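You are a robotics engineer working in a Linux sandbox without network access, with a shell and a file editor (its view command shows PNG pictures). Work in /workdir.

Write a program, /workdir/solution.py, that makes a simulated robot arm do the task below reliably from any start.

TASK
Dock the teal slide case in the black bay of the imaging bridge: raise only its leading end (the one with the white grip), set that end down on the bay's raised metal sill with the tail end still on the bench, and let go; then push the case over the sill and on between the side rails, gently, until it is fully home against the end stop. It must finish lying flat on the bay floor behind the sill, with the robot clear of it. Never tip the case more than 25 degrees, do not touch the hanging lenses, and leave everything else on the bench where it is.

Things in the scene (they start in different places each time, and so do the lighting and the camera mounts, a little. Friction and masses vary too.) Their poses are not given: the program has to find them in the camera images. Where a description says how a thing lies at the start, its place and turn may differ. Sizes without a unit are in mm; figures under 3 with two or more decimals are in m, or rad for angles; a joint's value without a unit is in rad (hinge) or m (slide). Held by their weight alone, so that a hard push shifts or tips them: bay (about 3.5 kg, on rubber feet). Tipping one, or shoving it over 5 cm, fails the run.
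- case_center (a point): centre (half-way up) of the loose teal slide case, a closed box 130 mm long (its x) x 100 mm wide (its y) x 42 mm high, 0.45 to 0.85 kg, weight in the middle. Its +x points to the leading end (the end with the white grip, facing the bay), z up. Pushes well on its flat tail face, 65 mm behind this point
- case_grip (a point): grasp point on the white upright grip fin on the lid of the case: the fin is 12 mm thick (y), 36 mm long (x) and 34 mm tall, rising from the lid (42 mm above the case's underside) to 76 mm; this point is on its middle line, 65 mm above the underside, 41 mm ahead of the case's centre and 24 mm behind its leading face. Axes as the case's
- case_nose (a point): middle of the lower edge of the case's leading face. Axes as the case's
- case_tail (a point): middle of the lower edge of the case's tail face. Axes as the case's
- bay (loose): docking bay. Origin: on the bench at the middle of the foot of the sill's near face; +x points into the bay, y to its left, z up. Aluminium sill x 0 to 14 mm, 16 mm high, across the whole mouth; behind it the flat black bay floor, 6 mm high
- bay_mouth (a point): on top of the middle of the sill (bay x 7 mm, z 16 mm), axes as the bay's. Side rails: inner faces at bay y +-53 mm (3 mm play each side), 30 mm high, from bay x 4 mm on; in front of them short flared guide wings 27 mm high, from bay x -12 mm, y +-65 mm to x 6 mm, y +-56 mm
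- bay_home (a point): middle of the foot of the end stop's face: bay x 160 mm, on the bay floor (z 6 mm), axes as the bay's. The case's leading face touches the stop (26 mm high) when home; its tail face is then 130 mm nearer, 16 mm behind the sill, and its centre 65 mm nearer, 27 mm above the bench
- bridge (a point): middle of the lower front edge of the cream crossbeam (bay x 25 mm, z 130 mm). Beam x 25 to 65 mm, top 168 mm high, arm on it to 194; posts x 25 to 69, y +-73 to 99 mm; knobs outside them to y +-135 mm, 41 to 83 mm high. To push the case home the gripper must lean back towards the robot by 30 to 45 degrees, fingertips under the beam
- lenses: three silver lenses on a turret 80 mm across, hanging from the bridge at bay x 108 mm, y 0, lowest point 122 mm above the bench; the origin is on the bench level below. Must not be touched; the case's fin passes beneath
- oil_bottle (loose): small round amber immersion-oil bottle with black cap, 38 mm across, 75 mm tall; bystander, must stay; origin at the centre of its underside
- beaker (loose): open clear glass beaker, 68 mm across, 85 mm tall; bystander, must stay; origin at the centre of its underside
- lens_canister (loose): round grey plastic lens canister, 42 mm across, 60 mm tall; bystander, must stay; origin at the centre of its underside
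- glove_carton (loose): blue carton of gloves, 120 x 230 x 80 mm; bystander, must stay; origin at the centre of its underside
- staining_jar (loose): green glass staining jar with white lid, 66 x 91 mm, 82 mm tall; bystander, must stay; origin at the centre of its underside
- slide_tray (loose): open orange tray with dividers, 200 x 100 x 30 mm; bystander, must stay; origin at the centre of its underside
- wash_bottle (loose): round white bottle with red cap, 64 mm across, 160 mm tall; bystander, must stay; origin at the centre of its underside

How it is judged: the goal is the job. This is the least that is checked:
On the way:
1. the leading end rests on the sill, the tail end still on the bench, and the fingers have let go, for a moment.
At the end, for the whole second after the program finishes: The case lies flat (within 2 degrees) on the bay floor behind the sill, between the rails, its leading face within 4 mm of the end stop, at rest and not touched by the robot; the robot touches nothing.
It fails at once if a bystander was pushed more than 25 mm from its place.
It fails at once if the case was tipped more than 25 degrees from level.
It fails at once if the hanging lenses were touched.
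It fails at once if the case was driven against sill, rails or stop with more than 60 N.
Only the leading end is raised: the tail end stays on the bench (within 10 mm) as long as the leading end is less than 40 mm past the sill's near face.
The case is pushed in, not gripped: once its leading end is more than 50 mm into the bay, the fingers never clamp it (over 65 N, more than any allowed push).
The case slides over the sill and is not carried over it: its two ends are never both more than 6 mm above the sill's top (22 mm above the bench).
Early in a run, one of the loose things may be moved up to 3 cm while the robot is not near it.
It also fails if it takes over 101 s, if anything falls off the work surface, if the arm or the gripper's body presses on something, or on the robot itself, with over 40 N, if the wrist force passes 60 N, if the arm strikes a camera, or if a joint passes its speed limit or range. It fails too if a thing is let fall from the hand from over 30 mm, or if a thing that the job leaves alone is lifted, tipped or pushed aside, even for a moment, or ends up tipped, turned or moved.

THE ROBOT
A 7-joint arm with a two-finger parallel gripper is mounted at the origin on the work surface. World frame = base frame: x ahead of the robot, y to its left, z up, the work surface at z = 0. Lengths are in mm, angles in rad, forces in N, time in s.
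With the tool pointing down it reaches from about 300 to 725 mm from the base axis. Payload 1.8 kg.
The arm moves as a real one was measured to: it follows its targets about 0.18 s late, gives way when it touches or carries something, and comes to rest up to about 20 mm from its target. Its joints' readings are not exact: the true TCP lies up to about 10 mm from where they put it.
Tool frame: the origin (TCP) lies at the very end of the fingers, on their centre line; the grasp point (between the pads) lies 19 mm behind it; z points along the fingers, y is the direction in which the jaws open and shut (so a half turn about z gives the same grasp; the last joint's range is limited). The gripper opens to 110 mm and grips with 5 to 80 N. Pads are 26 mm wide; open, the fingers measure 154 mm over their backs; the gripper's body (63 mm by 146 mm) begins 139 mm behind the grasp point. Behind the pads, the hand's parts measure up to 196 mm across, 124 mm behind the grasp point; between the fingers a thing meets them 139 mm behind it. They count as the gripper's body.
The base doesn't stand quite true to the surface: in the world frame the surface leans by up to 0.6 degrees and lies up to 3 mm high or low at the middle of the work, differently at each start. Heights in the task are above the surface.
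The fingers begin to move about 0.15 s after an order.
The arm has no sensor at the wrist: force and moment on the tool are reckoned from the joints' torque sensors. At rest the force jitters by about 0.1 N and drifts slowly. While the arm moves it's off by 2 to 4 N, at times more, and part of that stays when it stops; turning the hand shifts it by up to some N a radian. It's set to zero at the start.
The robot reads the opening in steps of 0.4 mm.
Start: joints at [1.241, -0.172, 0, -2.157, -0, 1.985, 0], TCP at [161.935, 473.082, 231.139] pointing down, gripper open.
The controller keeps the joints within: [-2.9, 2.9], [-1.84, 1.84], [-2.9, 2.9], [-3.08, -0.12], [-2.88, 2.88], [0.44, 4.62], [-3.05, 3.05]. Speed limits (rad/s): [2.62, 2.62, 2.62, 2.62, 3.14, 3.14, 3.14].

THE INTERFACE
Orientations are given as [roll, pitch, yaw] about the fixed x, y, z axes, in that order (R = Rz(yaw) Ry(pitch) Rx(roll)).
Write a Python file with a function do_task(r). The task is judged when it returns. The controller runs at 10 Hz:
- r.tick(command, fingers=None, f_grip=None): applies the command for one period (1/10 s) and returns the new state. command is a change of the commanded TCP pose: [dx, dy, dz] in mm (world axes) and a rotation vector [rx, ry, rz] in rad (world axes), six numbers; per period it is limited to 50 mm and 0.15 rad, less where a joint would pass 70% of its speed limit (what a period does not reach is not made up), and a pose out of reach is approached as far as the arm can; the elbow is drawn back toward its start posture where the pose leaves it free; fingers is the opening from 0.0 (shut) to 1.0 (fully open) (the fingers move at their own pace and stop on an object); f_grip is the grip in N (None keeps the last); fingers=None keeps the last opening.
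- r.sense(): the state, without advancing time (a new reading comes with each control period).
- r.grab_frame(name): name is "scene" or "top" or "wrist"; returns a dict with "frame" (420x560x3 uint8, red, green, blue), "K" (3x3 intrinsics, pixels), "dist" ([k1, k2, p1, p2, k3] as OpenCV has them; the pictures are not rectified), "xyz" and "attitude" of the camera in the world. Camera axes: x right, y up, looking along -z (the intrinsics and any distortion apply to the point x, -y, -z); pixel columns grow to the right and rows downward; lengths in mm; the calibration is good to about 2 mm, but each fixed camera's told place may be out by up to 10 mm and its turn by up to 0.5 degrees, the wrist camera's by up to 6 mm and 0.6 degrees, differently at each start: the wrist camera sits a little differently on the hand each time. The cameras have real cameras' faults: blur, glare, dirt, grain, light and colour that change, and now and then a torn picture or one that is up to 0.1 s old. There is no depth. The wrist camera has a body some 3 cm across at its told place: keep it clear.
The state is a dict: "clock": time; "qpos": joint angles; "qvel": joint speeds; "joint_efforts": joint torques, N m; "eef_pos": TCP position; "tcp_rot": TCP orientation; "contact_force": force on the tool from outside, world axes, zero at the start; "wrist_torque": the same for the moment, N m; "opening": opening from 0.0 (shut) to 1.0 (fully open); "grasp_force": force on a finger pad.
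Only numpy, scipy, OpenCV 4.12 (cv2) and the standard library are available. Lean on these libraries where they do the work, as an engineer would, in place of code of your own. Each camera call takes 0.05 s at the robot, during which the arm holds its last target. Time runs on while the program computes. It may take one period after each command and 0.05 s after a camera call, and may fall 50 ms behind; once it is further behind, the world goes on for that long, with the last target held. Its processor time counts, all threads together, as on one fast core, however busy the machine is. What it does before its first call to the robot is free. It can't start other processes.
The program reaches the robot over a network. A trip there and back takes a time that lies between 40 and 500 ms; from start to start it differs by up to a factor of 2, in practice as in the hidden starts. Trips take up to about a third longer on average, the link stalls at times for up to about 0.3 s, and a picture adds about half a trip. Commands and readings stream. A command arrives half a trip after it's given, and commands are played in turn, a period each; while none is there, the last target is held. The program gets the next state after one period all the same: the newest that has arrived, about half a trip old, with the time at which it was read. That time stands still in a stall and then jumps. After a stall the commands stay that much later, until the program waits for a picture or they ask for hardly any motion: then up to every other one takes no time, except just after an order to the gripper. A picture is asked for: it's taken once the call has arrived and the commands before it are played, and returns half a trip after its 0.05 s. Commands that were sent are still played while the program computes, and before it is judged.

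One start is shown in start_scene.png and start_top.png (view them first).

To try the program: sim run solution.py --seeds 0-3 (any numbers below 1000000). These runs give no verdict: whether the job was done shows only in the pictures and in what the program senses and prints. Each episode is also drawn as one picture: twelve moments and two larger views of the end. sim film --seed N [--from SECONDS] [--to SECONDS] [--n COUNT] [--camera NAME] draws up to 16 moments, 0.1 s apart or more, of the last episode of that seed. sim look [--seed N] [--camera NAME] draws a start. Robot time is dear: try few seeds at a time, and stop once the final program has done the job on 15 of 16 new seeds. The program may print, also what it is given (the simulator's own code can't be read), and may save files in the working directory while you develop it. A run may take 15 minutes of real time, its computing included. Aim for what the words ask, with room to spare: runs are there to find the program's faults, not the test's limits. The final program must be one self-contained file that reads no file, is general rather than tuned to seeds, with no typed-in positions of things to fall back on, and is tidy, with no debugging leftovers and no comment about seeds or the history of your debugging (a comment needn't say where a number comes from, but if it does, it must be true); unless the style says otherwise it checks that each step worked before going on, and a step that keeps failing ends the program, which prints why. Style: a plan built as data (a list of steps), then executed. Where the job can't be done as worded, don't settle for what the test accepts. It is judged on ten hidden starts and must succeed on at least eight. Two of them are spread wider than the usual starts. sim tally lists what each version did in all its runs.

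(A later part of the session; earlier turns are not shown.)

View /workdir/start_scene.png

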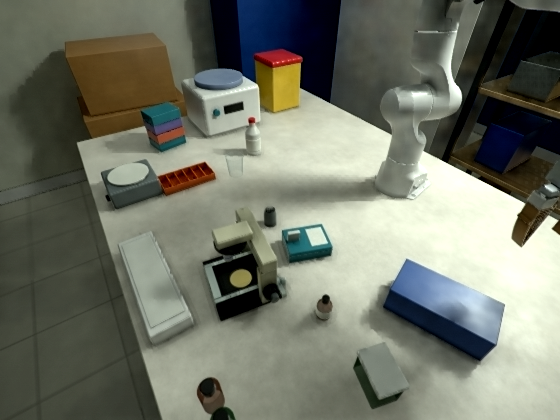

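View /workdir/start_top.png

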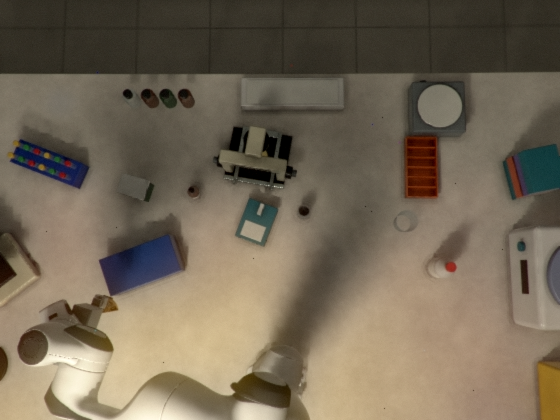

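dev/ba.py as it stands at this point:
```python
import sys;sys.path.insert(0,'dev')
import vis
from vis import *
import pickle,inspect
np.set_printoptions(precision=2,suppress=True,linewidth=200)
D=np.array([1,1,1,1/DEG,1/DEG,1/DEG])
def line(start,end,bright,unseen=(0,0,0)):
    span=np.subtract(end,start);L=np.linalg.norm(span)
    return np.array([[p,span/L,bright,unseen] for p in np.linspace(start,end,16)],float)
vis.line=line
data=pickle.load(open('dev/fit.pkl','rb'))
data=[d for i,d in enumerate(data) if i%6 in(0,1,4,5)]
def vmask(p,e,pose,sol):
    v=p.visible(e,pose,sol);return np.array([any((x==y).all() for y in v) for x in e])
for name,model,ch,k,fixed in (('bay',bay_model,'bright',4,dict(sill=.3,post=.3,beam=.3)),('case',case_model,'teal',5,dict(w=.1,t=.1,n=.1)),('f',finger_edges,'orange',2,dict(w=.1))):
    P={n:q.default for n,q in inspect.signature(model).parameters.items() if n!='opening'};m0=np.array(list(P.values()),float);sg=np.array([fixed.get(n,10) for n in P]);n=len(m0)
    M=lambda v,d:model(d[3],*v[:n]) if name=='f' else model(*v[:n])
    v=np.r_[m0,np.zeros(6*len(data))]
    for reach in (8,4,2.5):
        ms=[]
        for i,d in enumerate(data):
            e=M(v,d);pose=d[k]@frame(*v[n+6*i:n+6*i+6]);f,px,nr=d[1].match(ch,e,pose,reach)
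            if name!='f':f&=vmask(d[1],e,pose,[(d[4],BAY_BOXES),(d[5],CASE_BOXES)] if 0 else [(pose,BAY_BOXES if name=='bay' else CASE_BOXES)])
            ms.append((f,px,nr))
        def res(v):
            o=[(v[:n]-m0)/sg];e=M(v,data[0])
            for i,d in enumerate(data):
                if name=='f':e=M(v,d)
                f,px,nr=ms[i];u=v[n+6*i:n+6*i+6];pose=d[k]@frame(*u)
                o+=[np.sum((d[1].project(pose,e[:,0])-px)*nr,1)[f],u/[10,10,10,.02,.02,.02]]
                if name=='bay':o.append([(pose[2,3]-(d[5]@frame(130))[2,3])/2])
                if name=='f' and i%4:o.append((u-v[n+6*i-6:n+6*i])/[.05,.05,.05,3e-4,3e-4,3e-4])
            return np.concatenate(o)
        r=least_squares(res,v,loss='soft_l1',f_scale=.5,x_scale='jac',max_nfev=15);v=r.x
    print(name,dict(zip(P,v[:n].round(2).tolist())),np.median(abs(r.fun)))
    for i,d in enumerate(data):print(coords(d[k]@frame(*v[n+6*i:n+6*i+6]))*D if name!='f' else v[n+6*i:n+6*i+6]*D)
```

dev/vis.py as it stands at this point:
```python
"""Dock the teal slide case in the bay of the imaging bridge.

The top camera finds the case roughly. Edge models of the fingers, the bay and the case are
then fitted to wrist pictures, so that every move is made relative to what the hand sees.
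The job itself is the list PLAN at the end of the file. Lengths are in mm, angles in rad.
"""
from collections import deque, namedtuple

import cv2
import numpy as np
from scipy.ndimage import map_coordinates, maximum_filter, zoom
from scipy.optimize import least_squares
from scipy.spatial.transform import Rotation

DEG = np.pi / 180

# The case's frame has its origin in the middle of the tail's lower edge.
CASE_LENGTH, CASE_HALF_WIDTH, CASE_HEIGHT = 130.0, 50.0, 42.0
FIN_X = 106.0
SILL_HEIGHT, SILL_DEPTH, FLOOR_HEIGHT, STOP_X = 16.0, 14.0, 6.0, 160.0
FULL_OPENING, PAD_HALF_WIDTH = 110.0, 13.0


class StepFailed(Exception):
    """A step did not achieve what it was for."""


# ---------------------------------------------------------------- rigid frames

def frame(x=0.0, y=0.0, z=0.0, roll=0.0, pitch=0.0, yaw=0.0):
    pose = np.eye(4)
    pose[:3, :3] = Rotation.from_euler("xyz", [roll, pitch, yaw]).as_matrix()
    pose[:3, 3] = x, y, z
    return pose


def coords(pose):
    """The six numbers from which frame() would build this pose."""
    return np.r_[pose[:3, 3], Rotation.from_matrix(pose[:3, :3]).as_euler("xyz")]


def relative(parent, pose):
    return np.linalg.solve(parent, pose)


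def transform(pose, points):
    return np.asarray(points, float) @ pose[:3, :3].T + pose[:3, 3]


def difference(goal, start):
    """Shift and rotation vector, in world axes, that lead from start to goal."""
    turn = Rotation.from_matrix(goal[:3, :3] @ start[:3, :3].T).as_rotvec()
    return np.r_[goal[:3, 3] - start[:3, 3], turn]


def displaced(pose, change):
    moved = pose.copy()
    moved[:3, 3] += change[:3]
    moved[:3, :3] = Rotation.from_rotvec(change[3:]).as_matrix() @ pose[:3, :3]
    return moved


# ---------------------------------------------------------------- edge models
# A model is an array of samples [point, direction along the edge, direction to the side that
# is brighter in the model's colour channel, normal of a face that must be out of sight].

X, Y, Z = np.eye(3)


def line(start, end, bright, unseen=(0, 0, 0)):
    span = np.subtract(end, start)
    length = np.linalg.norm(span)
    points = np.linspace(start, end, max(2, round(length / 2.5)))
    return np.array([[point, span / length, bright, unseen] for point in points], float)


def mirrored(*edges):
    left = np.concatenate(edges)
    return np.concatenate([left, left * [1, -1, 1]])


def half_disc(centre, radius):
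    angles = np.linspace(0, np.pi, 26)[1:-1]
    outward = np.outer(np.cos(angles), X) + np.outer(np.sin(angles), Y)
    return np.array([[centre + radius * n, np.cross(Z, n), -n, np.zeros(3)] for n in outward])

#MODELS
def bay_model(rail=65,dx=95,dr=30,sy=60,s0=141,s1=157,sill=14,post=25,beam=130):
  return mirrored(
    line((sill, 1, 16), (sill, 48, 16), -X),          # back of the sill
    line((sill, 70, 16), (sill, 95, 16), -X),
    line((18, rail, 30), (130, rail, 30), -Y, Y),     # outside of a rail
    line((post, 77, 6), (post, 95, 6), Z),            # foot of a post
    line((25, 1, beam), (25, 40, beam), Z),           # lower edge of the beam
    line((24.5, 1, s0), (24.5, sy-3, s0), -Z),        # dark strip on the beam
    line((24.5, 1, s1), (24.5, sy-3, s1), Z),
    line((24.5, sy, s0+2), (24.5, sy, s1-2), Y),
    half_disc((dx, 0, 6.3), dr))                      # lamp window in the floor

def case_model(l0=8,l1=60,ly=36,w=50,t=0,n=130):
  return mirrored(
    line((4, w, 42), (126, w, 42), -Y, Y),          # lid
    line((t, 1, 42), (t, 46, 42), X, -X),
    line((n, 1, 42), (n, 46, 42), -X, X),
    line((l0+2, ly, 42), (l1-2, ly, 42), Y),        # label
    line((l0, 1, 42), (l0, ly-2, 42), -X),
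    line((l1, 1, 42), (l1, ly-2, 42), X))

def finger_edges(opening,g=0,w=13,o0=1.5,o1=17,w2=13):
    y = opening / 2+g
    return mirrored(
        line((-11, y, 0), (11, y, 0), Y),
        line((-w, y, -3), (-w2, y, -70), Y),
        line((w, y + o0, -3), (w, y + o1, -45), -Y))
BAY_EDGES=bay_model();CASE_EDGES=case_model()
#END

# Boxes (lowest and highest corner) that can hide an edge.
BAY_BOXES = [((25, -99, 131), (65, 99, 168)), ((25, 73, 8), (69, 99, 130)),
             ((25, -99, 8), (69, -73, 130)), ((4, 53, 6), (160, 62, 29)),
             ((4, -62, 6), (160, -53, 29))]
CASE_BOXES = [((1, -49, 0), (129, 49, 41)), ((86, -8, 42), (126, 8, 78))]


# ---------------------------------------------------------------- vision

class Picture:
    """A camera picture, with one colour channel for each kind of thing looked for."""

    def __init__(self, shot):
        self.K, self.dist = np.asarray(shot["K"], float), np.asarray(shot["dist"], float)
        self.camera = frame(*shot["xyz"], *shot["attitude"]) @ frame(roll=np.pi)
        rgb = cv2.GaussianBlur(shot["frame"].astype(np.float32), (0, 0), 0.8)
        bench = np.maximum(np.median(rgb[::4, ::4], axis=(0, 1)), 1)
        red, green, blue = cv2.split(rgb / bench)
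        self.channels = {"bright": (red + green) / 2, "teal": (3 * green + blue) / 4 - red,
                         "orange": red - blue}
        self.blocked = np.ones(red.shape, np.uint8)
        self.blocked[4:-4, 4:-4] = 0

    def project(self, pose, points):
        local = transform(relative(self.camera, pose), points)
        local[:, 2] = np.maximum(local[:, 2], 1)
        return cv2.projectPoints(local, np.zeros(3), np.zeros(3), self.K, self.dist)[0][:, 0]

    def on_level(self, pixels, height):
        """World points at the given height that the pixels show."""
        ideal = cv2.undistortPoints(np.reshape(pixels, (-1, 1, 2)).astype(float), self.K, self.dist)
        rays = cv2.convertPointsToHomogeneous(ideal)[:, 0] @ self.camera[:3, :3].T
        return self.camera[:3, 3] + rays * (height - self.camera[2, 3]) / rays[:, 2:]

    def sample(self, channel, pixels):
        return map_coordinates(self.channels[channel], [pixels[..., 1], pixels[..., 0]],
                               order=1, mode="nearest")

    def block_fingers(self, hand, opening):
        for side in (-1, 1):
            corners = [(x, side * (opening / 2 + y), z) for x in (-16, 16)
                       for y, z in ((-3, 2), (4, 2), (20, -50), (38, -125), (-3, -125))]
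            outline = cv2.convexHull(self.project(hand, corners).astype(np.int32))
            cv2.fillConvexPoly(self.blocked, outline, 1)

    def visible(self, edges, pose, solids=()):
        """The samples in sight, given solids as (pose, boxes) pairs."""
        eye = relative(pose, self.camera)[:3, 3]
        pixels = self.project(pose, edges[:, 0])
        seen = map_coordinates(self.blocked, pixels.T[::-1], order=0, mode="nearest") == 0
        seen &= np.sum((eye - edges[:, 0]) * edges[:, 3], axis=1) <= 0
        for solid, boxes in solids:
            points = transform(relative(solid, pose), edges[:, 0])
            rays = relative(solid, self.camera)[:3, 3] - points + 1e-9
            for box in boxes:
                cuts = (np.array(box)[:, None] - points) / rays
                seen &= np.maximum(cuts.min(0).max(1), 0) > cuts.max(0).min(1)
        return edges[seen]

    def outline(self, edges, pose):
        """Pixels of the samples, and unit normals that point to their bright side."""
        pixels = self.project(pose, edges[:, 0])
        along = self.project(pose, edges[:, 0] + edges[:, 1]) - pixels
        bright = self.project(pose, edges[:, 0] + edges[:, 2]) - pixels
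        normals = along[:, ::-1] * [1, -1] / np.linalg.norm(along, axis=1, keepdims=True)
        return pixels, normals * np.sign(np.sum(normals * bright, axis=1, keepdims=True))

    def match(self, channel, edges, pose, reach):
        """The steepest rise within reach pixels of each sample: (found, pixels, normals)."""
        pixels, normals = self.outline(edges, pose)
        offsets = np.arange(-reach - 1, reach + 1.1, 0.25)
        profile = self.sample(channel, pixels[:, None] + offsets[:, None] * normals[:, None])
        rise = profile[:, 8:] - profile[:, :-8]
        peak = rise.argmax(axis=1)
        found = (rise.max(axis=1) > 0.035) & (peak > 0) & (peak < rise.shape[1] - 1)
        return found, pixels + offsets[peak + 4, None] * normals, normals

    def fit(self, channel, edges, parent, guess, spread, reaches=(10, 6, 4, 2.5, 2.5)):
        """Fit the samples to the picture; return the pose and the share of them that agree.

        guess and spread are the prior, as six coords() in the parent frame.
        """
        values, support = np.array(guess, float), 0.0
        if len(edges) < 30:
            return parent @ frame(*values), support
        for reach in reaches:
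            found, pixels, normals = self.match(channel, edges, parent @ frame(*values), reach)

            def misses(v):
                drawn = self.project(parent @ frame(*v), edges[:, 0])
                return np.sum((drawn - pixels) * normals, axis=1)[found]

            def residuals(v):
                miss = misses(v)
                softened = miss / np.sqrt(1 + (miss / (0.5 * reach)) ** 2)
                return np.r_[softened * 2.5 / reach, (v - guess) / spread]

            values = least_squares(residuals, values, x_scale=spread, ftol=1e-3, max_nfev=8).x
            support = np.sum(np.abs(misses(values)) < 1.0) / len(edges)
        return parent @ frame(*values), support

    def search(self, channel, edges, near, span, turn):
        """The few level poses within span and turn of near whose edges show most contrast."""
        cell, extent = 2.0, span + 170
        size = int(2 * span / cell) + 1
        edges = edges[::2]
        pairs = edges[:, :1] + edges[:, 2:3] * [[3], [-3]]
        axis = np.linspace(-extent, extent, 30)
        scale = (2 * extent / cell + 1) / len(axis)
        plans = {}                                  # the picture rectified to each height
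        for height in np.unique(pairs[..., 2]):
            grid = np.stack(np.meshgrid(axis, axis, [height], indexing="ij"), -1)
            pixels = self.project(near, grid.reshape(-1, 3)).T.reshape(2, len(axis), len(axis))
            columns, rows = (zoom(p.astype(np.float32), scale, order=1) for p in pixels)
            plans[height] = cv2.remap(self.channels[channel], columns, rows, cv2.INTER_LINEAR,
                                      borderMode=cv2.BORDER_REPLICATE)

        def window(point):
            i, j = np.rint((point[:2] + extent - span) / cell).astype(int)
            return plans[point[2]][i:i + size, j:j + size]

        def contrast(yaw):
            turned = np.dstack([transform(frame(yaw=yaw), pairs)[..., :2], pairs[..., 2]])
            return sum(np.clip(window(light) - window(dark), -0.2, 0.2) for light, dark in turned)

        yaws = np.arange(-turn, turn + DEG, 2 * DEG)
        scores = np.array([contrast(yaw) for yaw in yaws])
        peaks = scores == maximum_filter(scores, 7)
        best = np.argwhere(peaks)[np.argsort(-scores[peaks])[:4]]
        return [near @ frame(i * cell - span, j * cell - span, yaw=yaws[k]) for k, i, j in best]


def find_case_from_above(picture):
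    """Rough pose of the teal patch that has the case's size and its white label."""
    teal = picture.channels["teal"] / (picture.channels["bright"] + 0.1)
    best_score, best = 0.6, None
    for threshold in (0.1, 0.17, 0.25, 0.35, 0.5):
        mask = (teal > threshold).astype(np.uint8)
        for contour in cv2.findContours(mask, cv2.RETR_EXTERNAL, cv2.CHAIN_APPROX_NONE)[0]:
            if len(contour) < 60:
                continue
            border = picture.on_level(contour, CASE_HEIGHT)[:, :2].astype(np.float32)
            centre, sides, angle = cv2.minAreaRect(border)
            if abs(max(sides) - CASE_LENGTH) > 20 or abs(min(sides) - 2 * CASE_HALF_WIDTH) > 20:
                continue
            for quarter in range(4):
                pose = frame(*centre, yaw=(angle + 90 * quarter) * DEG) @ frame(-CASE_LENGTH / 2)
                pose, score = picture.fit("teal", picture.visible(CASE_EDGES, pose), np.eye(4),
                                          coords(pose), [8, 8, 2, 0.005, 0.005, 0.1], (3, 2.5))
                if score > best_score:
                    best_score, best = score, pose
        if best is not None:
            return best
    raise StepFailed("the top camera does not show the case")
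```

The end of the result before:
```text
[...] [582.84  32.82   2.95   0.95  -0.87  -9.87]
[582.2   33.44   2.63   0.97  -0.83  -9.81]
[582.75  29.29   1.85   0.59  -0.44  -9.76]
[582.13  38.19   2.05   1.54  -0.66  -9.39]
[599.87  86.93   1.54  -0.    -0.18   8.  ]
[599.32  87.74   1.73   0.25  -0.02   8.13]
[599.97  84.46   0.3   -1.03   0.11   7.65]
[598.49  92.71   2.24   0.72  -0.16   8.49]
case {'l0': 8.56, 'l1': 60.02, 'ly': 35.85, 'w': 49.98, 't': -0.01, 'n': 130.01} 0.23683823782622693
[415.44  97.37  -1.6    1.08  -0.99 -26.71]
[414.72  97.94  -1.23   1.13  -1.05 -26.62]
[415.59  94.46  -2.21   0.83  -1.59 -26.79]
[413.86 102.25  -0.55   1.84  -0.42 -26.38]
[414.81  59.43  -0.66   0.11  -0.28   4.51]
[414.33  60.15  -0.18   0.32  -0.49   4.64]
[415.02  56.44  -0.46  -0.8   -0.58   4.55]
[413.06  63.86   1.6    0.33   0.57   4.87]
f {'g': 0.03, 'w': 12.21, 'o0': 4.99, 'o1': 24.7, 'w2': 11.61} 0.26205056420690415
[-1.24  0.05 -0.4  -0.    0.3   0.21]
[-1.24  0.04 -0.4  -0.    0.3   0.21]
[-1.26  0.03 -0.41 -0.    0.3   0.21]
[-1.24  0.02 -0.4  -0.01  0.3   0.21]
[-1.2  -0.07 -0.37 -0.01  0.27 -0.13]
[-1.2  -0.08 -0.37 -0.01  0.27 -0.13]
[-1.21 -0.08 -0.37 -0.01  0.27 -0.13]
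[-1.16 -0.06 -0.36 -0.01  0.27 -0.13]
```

```bash
cd /workdir; sed -i 's/dict(sill=.3,post=.3,beam=.3)/dict(sill=.01,beam=.01)/; s/dict(w=.1))):/dict(w=.001,w2=.001))):/' dev/ba.py
sed -i 's/rail=65,dx=95,dr=30,sy=60,s0=141,s1=157,sill=14,post=25/rail=65.4,dx=96.5,dr=30.3,sy=60.3,s0=144,s1=157.4,sill=14,post=26.5/; s/o0=1.5,o1=17/o0=2.5,o1=21/' dev/vis.py; export OMP_NUM_THREADS=1; python3 dev/t1.py >/dev/null; python3 dev/ba.py
cat > dev/ctl.py <<'E'


# ---------------------------------------------------------------- arm

LEVER = np.array([1, 1, 1, 150, 150, 150])          # weighs turns against shifts


def leaning(lean):
    """Hand pointing down with its camera in front, leaning back by the given angle."""
    return frame(roll=np.pi, pitch=-lean)


def reachable_lean(place, lean):
    """Close to the base the elbow cannot fold far enough for the hand to lean much."""
    return min(lean, (10 + (np.hypot(*place[:2, 3]) - 380) / 5.5) * DEG)


class Arm:
    """Leads the hand along paths, and offsets the commands to make up for friction and sag."""

    def __init__(self, robot):
        self.robot = robot
        self.state = robot.sense()
        self.target = self.commanded = self.pose
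        self.offset = np.zeros(6)
        self.trail = deque([self.target] * 2, maxlen=12)

    @property
    def pose(self):
        return frame(*self.state["eef_pos"], *self.state["tcp_rot"])

    @property
    def force(self):
        return np.array(self.state["contact_force"])

    @property
    def opening(self):
        return self.state["opening"] * FULL_OPENING

    def tick(self, **gripper):
        command = displaced(self.target, self.offset)
        self.state = self.robot.tick(difference(command, self.commanded), **gripper)
        self.commanded = command
        self.trail.append(self.target)

    def hold(self, ticks):
        for _ in range(ticks):
            self.tick()

    def wait_until_still(self):
        start, recent = self.state["clock"], deque(maxlen=3)
        for _ in range(25):
            before = self.state["clock"]
            self.tick()
            if self.state["clock"] > before:
                recent.append(np.r_[self.state["eef_pos"], self.opening])
                if self.state["clock"] > start + 0.75 and np.ptp(recent, axis=0).max() < 0.6:
                    return

    def set_fingers(self, opening, force=None):
        self.tick(fingers=opening / FULL_OPENING, f_grip=force)

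    def correct(self, error):
        limit = np.array([15, 15, 15, 0.06, 0.06, 0.06])
        self.offset = np.clip(self.offset + error, -limit, limit)

    def stray(self):
        """The way from the hand to the recent stretch of its path, whatever the link's delay."""
        pose = self.pose
        errors = np.array([difference(target, pose) for target in self.trail]) * LEVER
        between = np.linspace(errors[:-1], errors[1:], 10).reshape(-1, 6)
        return between[np.linalg.norm(between, axis=1).argmin()] / LEVER

    def follow(self, waypoints, speed, max_force=20.0):
        """Move through the waypoints; stop and return False if something resists too much."""
        poses = [self.target, *waypoints]
        legs = np.array([difference(b, a) for a, b in zip(poses, poses[1:])])
        marks = np.r_[0, np.cumsum(np.linalg.norm(legs * LEVER, axis=1))]
        pace = np.convolve(np.ones(int(10 * marks[-1] / speed) + 1), np.ones(3 + int(speed / 40)))
        unloaded = self.force
        for distance in np.cumsum(pace) / pace.sum() * marks[-1]:
            place = np.interp(distance, marks, np.arange(len(marks)))
            leg = min(int(place), len(legs) - 1)
            self.target = displaced(poses[leg], legs[leg] * (place - leg))
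            if speed <= 60:
                self.correct(0.07 * self.stray())
            self.tick()
            if np.linalg.norm(self.force) > max(max_force, np.linalg.norm(unloaded) + 4):
                self.relax()
                return False
        return True

    def move(self, waypoints, speed):
        if not self.follow(waypoints, speed):
            raise StepFailed("the hand met an obstacle")

    def relax(self):
        """Stop pressing: take the place where the hand is as its target."""
        self.target, self.offset = self.pose, np.zeros(6)
        self.wait_until_still()

    def settle(self, tolerance):
        for _ in range(3):
            self.wait_until_still()
            error = difference(self.target, self.pose)
            if np.abs(error[:3]).max() < tolerance and np.abs(error[3:]).max() < 1.2 * DEG:
                return
            self.correct(0.9 * error)


# ---------------------------------------------------------------- what is known of the scene

class Job:
    """The arm, and the latest poses of bay and case in the frame of the arm's own readings."""

    def __init__(self, robot):
        self.robot = robot
        self.arm = Arm(robot)
        self.bay = self.case = self.hand = None
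        self.told_mount = self.mount = None         # wrist camera on the hand: as told, as found
        self.grip = None                            # case in the hand's frame, while it is held

    def wrist_picture(self):
        self.arm.hold(4)
        picture = Picture(self.robot.grab_frame("wrist"))
        self.arm.state = self.robot.sense()
        self.hand = picture.camera @ np.linalg.inv(self.told_mount)
        picture.camera = self.hand @ self.mount
        picture.block_fingers(self.hand, self.arm.opening)
        return picture

    def fit_bay(self, picture, bay, case):
        edges = picture.visible(BAY_EDGES, bay, [(bay, BAY_BOXES), (case, CASE_BOXES)])
        return picture.fit("bright", edges, bay, np.zeros(6), [3, 3, 1.5, 0.006, 0.006, 0.02])

    def look(self, case=None):
        """Measure bay and case afresh; case is where it is expected, if it was pushed."""
        for _ in range(3):
            picture = self.wrist_picture()
            expected = self.case if case is None else case
            if self.grip is not None:
                expected = self.hand @ self.grip
            bay, bay_support = self.fit_bay(picture, self.bay, expected)
            if self.grip is None:
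                expected = bay @ relative(self.bay, expected)
            edges = picture.visible(CASE_EDGES, expected, [(bay, BAY_BOXES), (expected, CASE_BOXES)])
            seen, case_support = picture.fit("teal", edges, expected, np.zeros(6),
                                             [4, 4, 1.5, 0.006, 0.015, 0.03], (16, 10, 5, 2.5, 2.5))
            if min(bay_support, case_support) > MIN_SUPPORT:
                self.bay, self.case = bay, seen
                return
        raise StepFailed("the wrist camera lost sight of the "
                         + ("bay" if bay_support <= MIN_SUPPORT else "case"))

    @property
    def tail(self):
        """Pose of the case's tail edge in the bay's frame."""
        return Place(*coords(relative(self.bay, self.case)))

    @property
    def nose(self):
        """Pose of the case's leading edge in the bay's frame."""
        return Place(*coords(relative(self.bay, self.case @ frame(CASE_LENGTH))))


# ---------------------------------------------------------------- steps

GRIP_FORCE = 25.0
GRIP_HEIGHT = 52.0                                  # of the fingertips above the case's underside
GRIP_LEAN = 14 * DEG
WORK_OPENING = 44.0                                 # straddles the fin; two-point push on the tail
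CARRY_HEIGHT = 24.0                                 # of the leading edge
TAIL_PRESS = 1.5 * DEG                              # extra lean that keeps the tail on the bench
LINE_UP_X, SET_DOWN_X = -8.0, 14.0                  # of the leading edge, in the bay's frame
HOME_X = STOP_X - CASE_LENGTH                       # of the tail


def require(condition, complaint):
    if not condition:
        raise StepFailed(complaint)


def spot_case(job):
    job.told_mount = job.mount = relative(job.arm.pose, Picture(job.robot.grab_frame("wrist")).camera)
    job.case = find_case_from_above(Picture(job.robot.grab_frame("top")))


def go_above_case(job):
    x, y, *_, yaw = coords(job.case @ frame(CASE_LENGTH / 2 + 15))
    place = frame(x, y, 135, yaw=yaw / 2)
    hand = leaning(reachable_lean(place, 24 * DEG))
    job.arm.move([place @ frame(z=80) @ hand, place @ hand], 250)
    job.arm.wait_until_still()


def check_arrived(job):
    miss = np.linalg.norm(difference(job.arm.target, job.arm.pose)[:3])
    require(miss < 25, f"the hand is {miss:.0f} mm from its target")


def survey(job):
    """Place the wrist camera by the fingers it sees, then search for case and bay."""
    job.mount = job.told_mount
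    picture = job.wrist_picture()
    fingers, support = picture.fit("orange", finger_edges(job.arm.opening), job.hand, np.zeros(6),
                                   [4, 4, 4, 0.004, 0.004, 0.004], (18, 10, 5, 2.5, 2.5))
    require(support > MIN_SUPPORT, "the wrist camera does not show the fingers")
    job.mount = relative(fingers, picture.camera)
    picture.camera = job.hand @ job.mount

    fits = [picture.fit("teal", picture.visible(CASE_EDGES, pose, [(pose, CASE_BOXES)]), pose,
                        np.zeros(6), [5, 5, 5, 0.006, 0.006, 0.03])
            for pose in picture.search("teal", CASE_EDGES, job.case, 56, 20 * DEG)]
    case, support = max(fits, key=lambda fit: fit[1])
    require(support > MIN_SUPPORT, "the wrist camera does not show the case")

    ahead = case @ frame(CASE_LENGTH + 60)
    fits = [job.fit_bay(picture, pose, case)
            for pose in picture.search("bright", BAY_EDGES, ahead, 100, 44 * DEG)]
    bay, support = max(fits, key=lambda fit: fit[1])
    require(support > MIN_SUPPORT, "the wrist camera does not show the bay")
    job.bay, job.case = bay, case


def over_fin(job, height):
    return job.case @ frame(FIN_X + 3, 0, height) @ leaning(GRIP_LEAN)


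def straddle_fin(job):
    job.arm.move([over_fin(job, 100)], 60)
    job.look()
    job.arm.set_fingers(WORK_OPENING)
    job.arm.move([over_fin(job, 90), over_fin(job, GRIP_HEIGHT + 1)], 40)
    job.arm.settle(2.0)
    job.look()


def check_straddled(job):
    miss = relative(job.case, job.hand)[:3, 3] - relative(job.case, over_fin(job, GRIP_HEIGHT))[:3, 3]
    require(np.abs(miss).max() < 6, f"the fingers are {np.round(miss)} mm off the grip")


def grip_fin(job):
    job.arm.move([over_fin(job, GRIP_HEIGHT)], 30)
    job.arm.set_fingers(0, GRIP_FORCE)
    job.arm.wait_until_still()
    job.look()
    job.grip = relative(job.hand, job.case)


def check_gripped(job):
    require(7 < job.arm.opening < 17, f"the fingers shut to {job.arm.opening:.0f} mm, not on the fin")


def holding(job, x, y, height, yaw):
    """Hand pose that puts the leading edge here in the bay's frame, the tail on the bench."""
    nose = frame(x, y, height, pitch=-np.arcsin(height / CASE_LENGTH), yaw=yaw)
    hand = job.bay @ nose @ frame(-CASE_LENGTH) @ np.linalg.inv(job.grip)
    return hand @ frame(pitch=TAIL_PRESS)


def raise_nose(job):
    tail = job.tail
    path = []
    for height in np.linspace(max(job.nose.z, 0), CARRY_HEIGHT, 5)[1:]:
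        reach = np.sqrt(CASE_LENGTH ** 2 - height ** 2)
        path.append(holding(job, tail.x + reach * np.cos(tail.yaw),
                            tail.y + reach * np.sin(tail.yaw), height, tail.yaw))
    job.arm.move(path, 30)


def bring_to_mouth(job):
    job.arm.move([holding(job, x, 0, CARRY_HEIGHT, 0) for x in (LINE_UP_X - 16, LINE_UP_X)], 35)
    job.arm.settle(2.0)
    job.look()


def lined_up(job):
    nose = job.nose
    return abs(nose.y) < 1.2 and abs(nose.yaw) < 1.0 * DEG and nose.z > SILL_HEIGHT + 4.5


def shift_nose(job, shift, turn, speed):
    """Move the held case by a shift along the bay's axes and a turn about its leading edge."""
    pivot = job.bay @ frame(*job.nose[:3])
    job.arm.move([pivot @ frame(*shift, yaw=turn) @ relative(pivot, job.arm.target)], speed)


def line_up(job):
    nose = job.nose
    job.arm.accept(job.hand)
    if not lined_up(job):
        shift_nose(job, (0, -nose.y, CARRY_HEIGHT - nose.z), -nose.yaw, 20)
        job.arm.hold(2)
        job.look()


def check_lined_up(job):
    nose = job.nose
    require(lined_up(job), f"the leading end is {nose.y:.1f} mm and {nose.yaw / DEG:.1f} degrees "
                           f"off the bay's axis, {nose.z:.0f} mm high")


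def reach_over_sill(job):
    nose = job.nose
    job.arm.accept(job.hand)
    shift_nose(job, (SET_DOWN_X - nose.x, -nose.y, 0), 0, 20)
    job.arm.hold(2)
    job.look()


def check_over_sill(job):
    require(7 < job.nose.x < 30, f"the leading end is {job.nose.x:.0f} mm past the sill's face")


def set_down(job):
    """Lower until the sill has the weight that the arm was sagging under."""
    tail = job.bay @ frame(*job.tail[:3])
    drop = job.nose.z - SILL_HEIGHT * CASE_LENGTH / -job.tail.x + 5
    job.arm.accept(job.hand)
    job.arm.move([tail @ frame(pitch=drop / CASE_LENGTH) @ relative(tail, job.arm.target)], 20)
    job.arm.hold(3)


def let_go(job):
    job.arm.set_fingers(WORK_OPENING)
    job.arm.wait_until_still()
    require(job.arm.opening > 30, "the fingers did not open")
    job.grip = None
    job.case = job.bay @ resting(job.tail.x, job.tail.y, job.tail.yaw)
    job.look()


def check_on_sill(job):
    nose = job.nose
    require(nose.x > 4 and abs(nose.z - SILL_HEIGHT) < 7 and abs(nose.y) < 5,
            f"the leading end is at {np.round(nose[:3])} mm, not on the sill")


def resting(x, y=0.0, yaw=0.0):
    """How the case lies, in the bay's frame, with its tail at x on the way in."""
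    if x < -CASE_LENGTH / 2 + 5:                    # tail on the bench, body on the sill
        return frame(x, y, 0, pitch=np.arctan(SILL_HEIGHT / x), yaw=yaw)
    if x < SILL_DEPTH:                              # body on the sill, nose on the floor
        slope = (SILL_HEIGHT - FLOOR_HEIGHT) / (x + CASE_LENGTH - SILL_DEPTH)
        return frame(x, y, SILL_HEIGHT + slope * (SILL_DEPTH - x), pitch=slope, yaw=yaw)
    return frame(x, y, FLOOR_HEIGHT, yaw=yaw)


def pushing(job, x, lift=0.0):
    """Hand pose with the front corners of the fingertips at x on the bay's axis.

    The fingertips rise with the tail where the case rocks over the sill, so that their friction
    does not pin the tail down, and they stay high enough to clear the sill themselves.
    """
    place = job.bay @ frame(x, 0, np.interp(x, [-76, -50], [22, 38.5]) + lift)
    lean = reachable_lean(place, np.interp(x, [-130, -10], [18, 35]) * DEG)
    return place @ leaning(lean) @ frame(-PAD_HALF_WIDTH)


def fingertip_x(job, hand):
    return relative(job.bay, hand @ frame(PAD_HALF_WIDTH))[0, 3]


def push_path(job, end):
    return [pushing(job, x) for x in np.linspace(fingertip_x(job, job.arm.target), end, 25)[1:]]


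def go_behind_tail(job):
    x = job.tail.x - 22
    job.arm.move([frame(z=42) @ job.arm.target, pushing(job, x + 20, 75), pushing(job, x, 45)], 100)
    job.arm.move([pushing(job, x, 2)], 45)
    job.arm.settle(2.5)
    job.look()


def push_to(end):
    def push(job):
        free = job.arm.follow(push_path(job, end), 22)
        job.arm.wait_until_still()
        tail = resting(fingertip_x(job, job.arm.pose))
        job.look(job.bay @ resting(tail[0, 3] - 22 * tail[0, 2]))
        require(free, "the case jams")

    return push


def check_pushed_to(end):
    def check(job):
        require(job.tail.x > end - 12 and abs(job.nose.y) < 6,
                f"the case stopped with its tail at {np.round(job.tail[:3])} mm")

    return check


def push_home(job):
    """Creep on until the end stop is felt, then back off to see the result."""
    job.arm.move([pushing(job, job.tail.x)], 40)
    job.arm.follow(push_path(job, HOME_X + 16), 10, max_force=13)
    job.arm.hold(3)
    job.arm.relax()
    reached = fingertip_x(job, job.arm.pose)
    job.arm.move([pushing(job, reached - 12), pushing(job, reached - 45, 15)], 50)
    job.look(job.bay @ resting(min(reached, HOME_X)))


def check_home(job):
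    tail = job.tail
    require(abs(tail.x - HOME_X) < 2.5, f"the case is {HOME_X - tail.x:.1f} mm short of the stop")
    require(tail.z < FLOOR_HEIGHT + 6, "the case does not lie on the bay's floor")


def withdraw(job):
    job.arm.move([pushing(job, -50, 80)], 100)
    job.arm.wait_until_still()


Step = namedtuple("Step", "name action check tries")

PLAN = [
    Step("spot the case from above", spot_case, None, 4),
    Step("move above the case", go_above_case, check_arrived, 2),
    Step("survey fingers, case and bay", survey, None, 4),
    Step("straddle the grip fin", straddle_fin, check_straddled, 3),
    Step("grip the fin", grip_fin, check_gripped, 2),
    Step("raise the leading end", raise_nose, check_gripped, 1),
    Step("bring it to the bay's mouth", bring_to_mouth, check_gripped, 2),
    Step("line it up with the rails", line_up, check_lined_up, 7),
    Step("move it over the sill", reach_over_sill, check_over_sill, 3),
    Step("set it down", set_down, check_gripped, 1),
    Step("let go", let_go, check_on_sill, 2),
    Step("move behind the tail", go_behind_tail, check_on_sill, 2),
    Step("push up to the point of balance", push_to(-80), check_pushed_to(-80), 3),
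    Step("push over the sill", push_to(-5), check_pushed_to(-5), 3),
    Step("push home", push_home, check_home, 3),
    Step("withdraw", withdraw, check_arrived, 1),
]


def run_step(job, step):
    for attempt in range(1, step.tries + 1):
        try:
            step.action(job)
            if step.check:
                step.check(job)
            return True
        except StepFailed as failure:
            print(f"{step.name}, try {attempt} of {step.tries}: {failure}")
    return False


def do_task(r):
    cv2.setNumThreads(1)
    job = Job(r)
    for step in PLAN:
        if not run_step(job, step):
            print(f"Stopped: could not {step.name}.")
            return
    print(f"The case is docked, {HOME_X - job.tail.x:.1f} mm from the stop as the camera sees it.")
E
python3 - <<'E'
s=open('/workdir/dev/ctl.py').read()
s=s.replace('''    def relax(self):''','''    def accept(self, pose):
        """Count further moves from where the hand has come to rest, without disturbing it."""
        self.target, self.offset = pose, difference(self.commanded, pose)
        self.trail.extend([pose] * self.trail.maxlen)

    def relax(self):''')
open('/workdir/dev/ctl.py','w').write(s)
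E
```

```text
bay {'rail': 64.92, 'dx': 97.81, 'dr': 30.57, 'sy': 61.2, 's0': 138.32, 's1': 151.31, 'sill': 14.0, 'post': 26.5, 'beam': 130.0} 0.24599845566651973
[582.82  33.47   7.12   1.13  -0.37  -9.47]
[581.71  34.33   7.1    1.17  -0.13  -9.4 ]
[582.86  30.     4.73   0.16  -1.2   -9.45]
[580.56  38.74   6.91   1.49   0.72  -9.1 ]
[599.37  86.86   5.33   0.16   0.61   8.04]
[598.64  87.48   4.94  -0.1    0.98   8.03]
[600.5   85.26  -1.    -0.69  -0.26   7.58]
[596.51  92.29   7.1    0.9    1.35   8.58]
case {'l0': 8.54, 'l1': 60.0, 'ly': 35.85, 'w': 49.98, 't': -0.01, 'n': 130.01} 0.23892400203328115
[416.16  96.76  -2.69   0.97  -1.07 -26.45]
[415.36  97.48  -2.32   1.03  -1.12 -26.37]
[415.81  94.19  -3.44   0.73  -1.65 -26.51]
[414.71 101.74  -1.31   1.74  -0.42 -26.15]
[415.71  59.61  -2.05   0.09  -0.3    4.46]
[415.18  60.34  -1.52   0.38  -0.51   4.58]
[415.64  56.59  -1.94  -0.69  -0.67   4.47]
[415.81  52.17  -1.12   0.66  -0.13   4.94]
f {'g': 0.13, 'w': 13.0, 'o0': 1.32, 'o1': 21.41, 'w2': 13.0} 0.2751667251114862
[-0.25 -0.09  1.03 -0.08 -0.06 -0.09]
[-0.25 -0.1   1.03 -0.08 -0.06 -0.09]
[-0.24 -0.11  1.04 -0.08 -0.06 -0.09]
[ 0.07 -0.12  1.05 -0.08 -0.06 -0.09]
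[-0.21 -0.04  1.43  0.05 -0.08 -0.03]
[-0.2  -0.05  1.44  0.05 -0.08 -0.03]
[-0.18 -0.05  1.45  0.05 -0.08 -0.03]
[ 0.24 -0.04  1.46  0.05 -0.09 -0.03]
```

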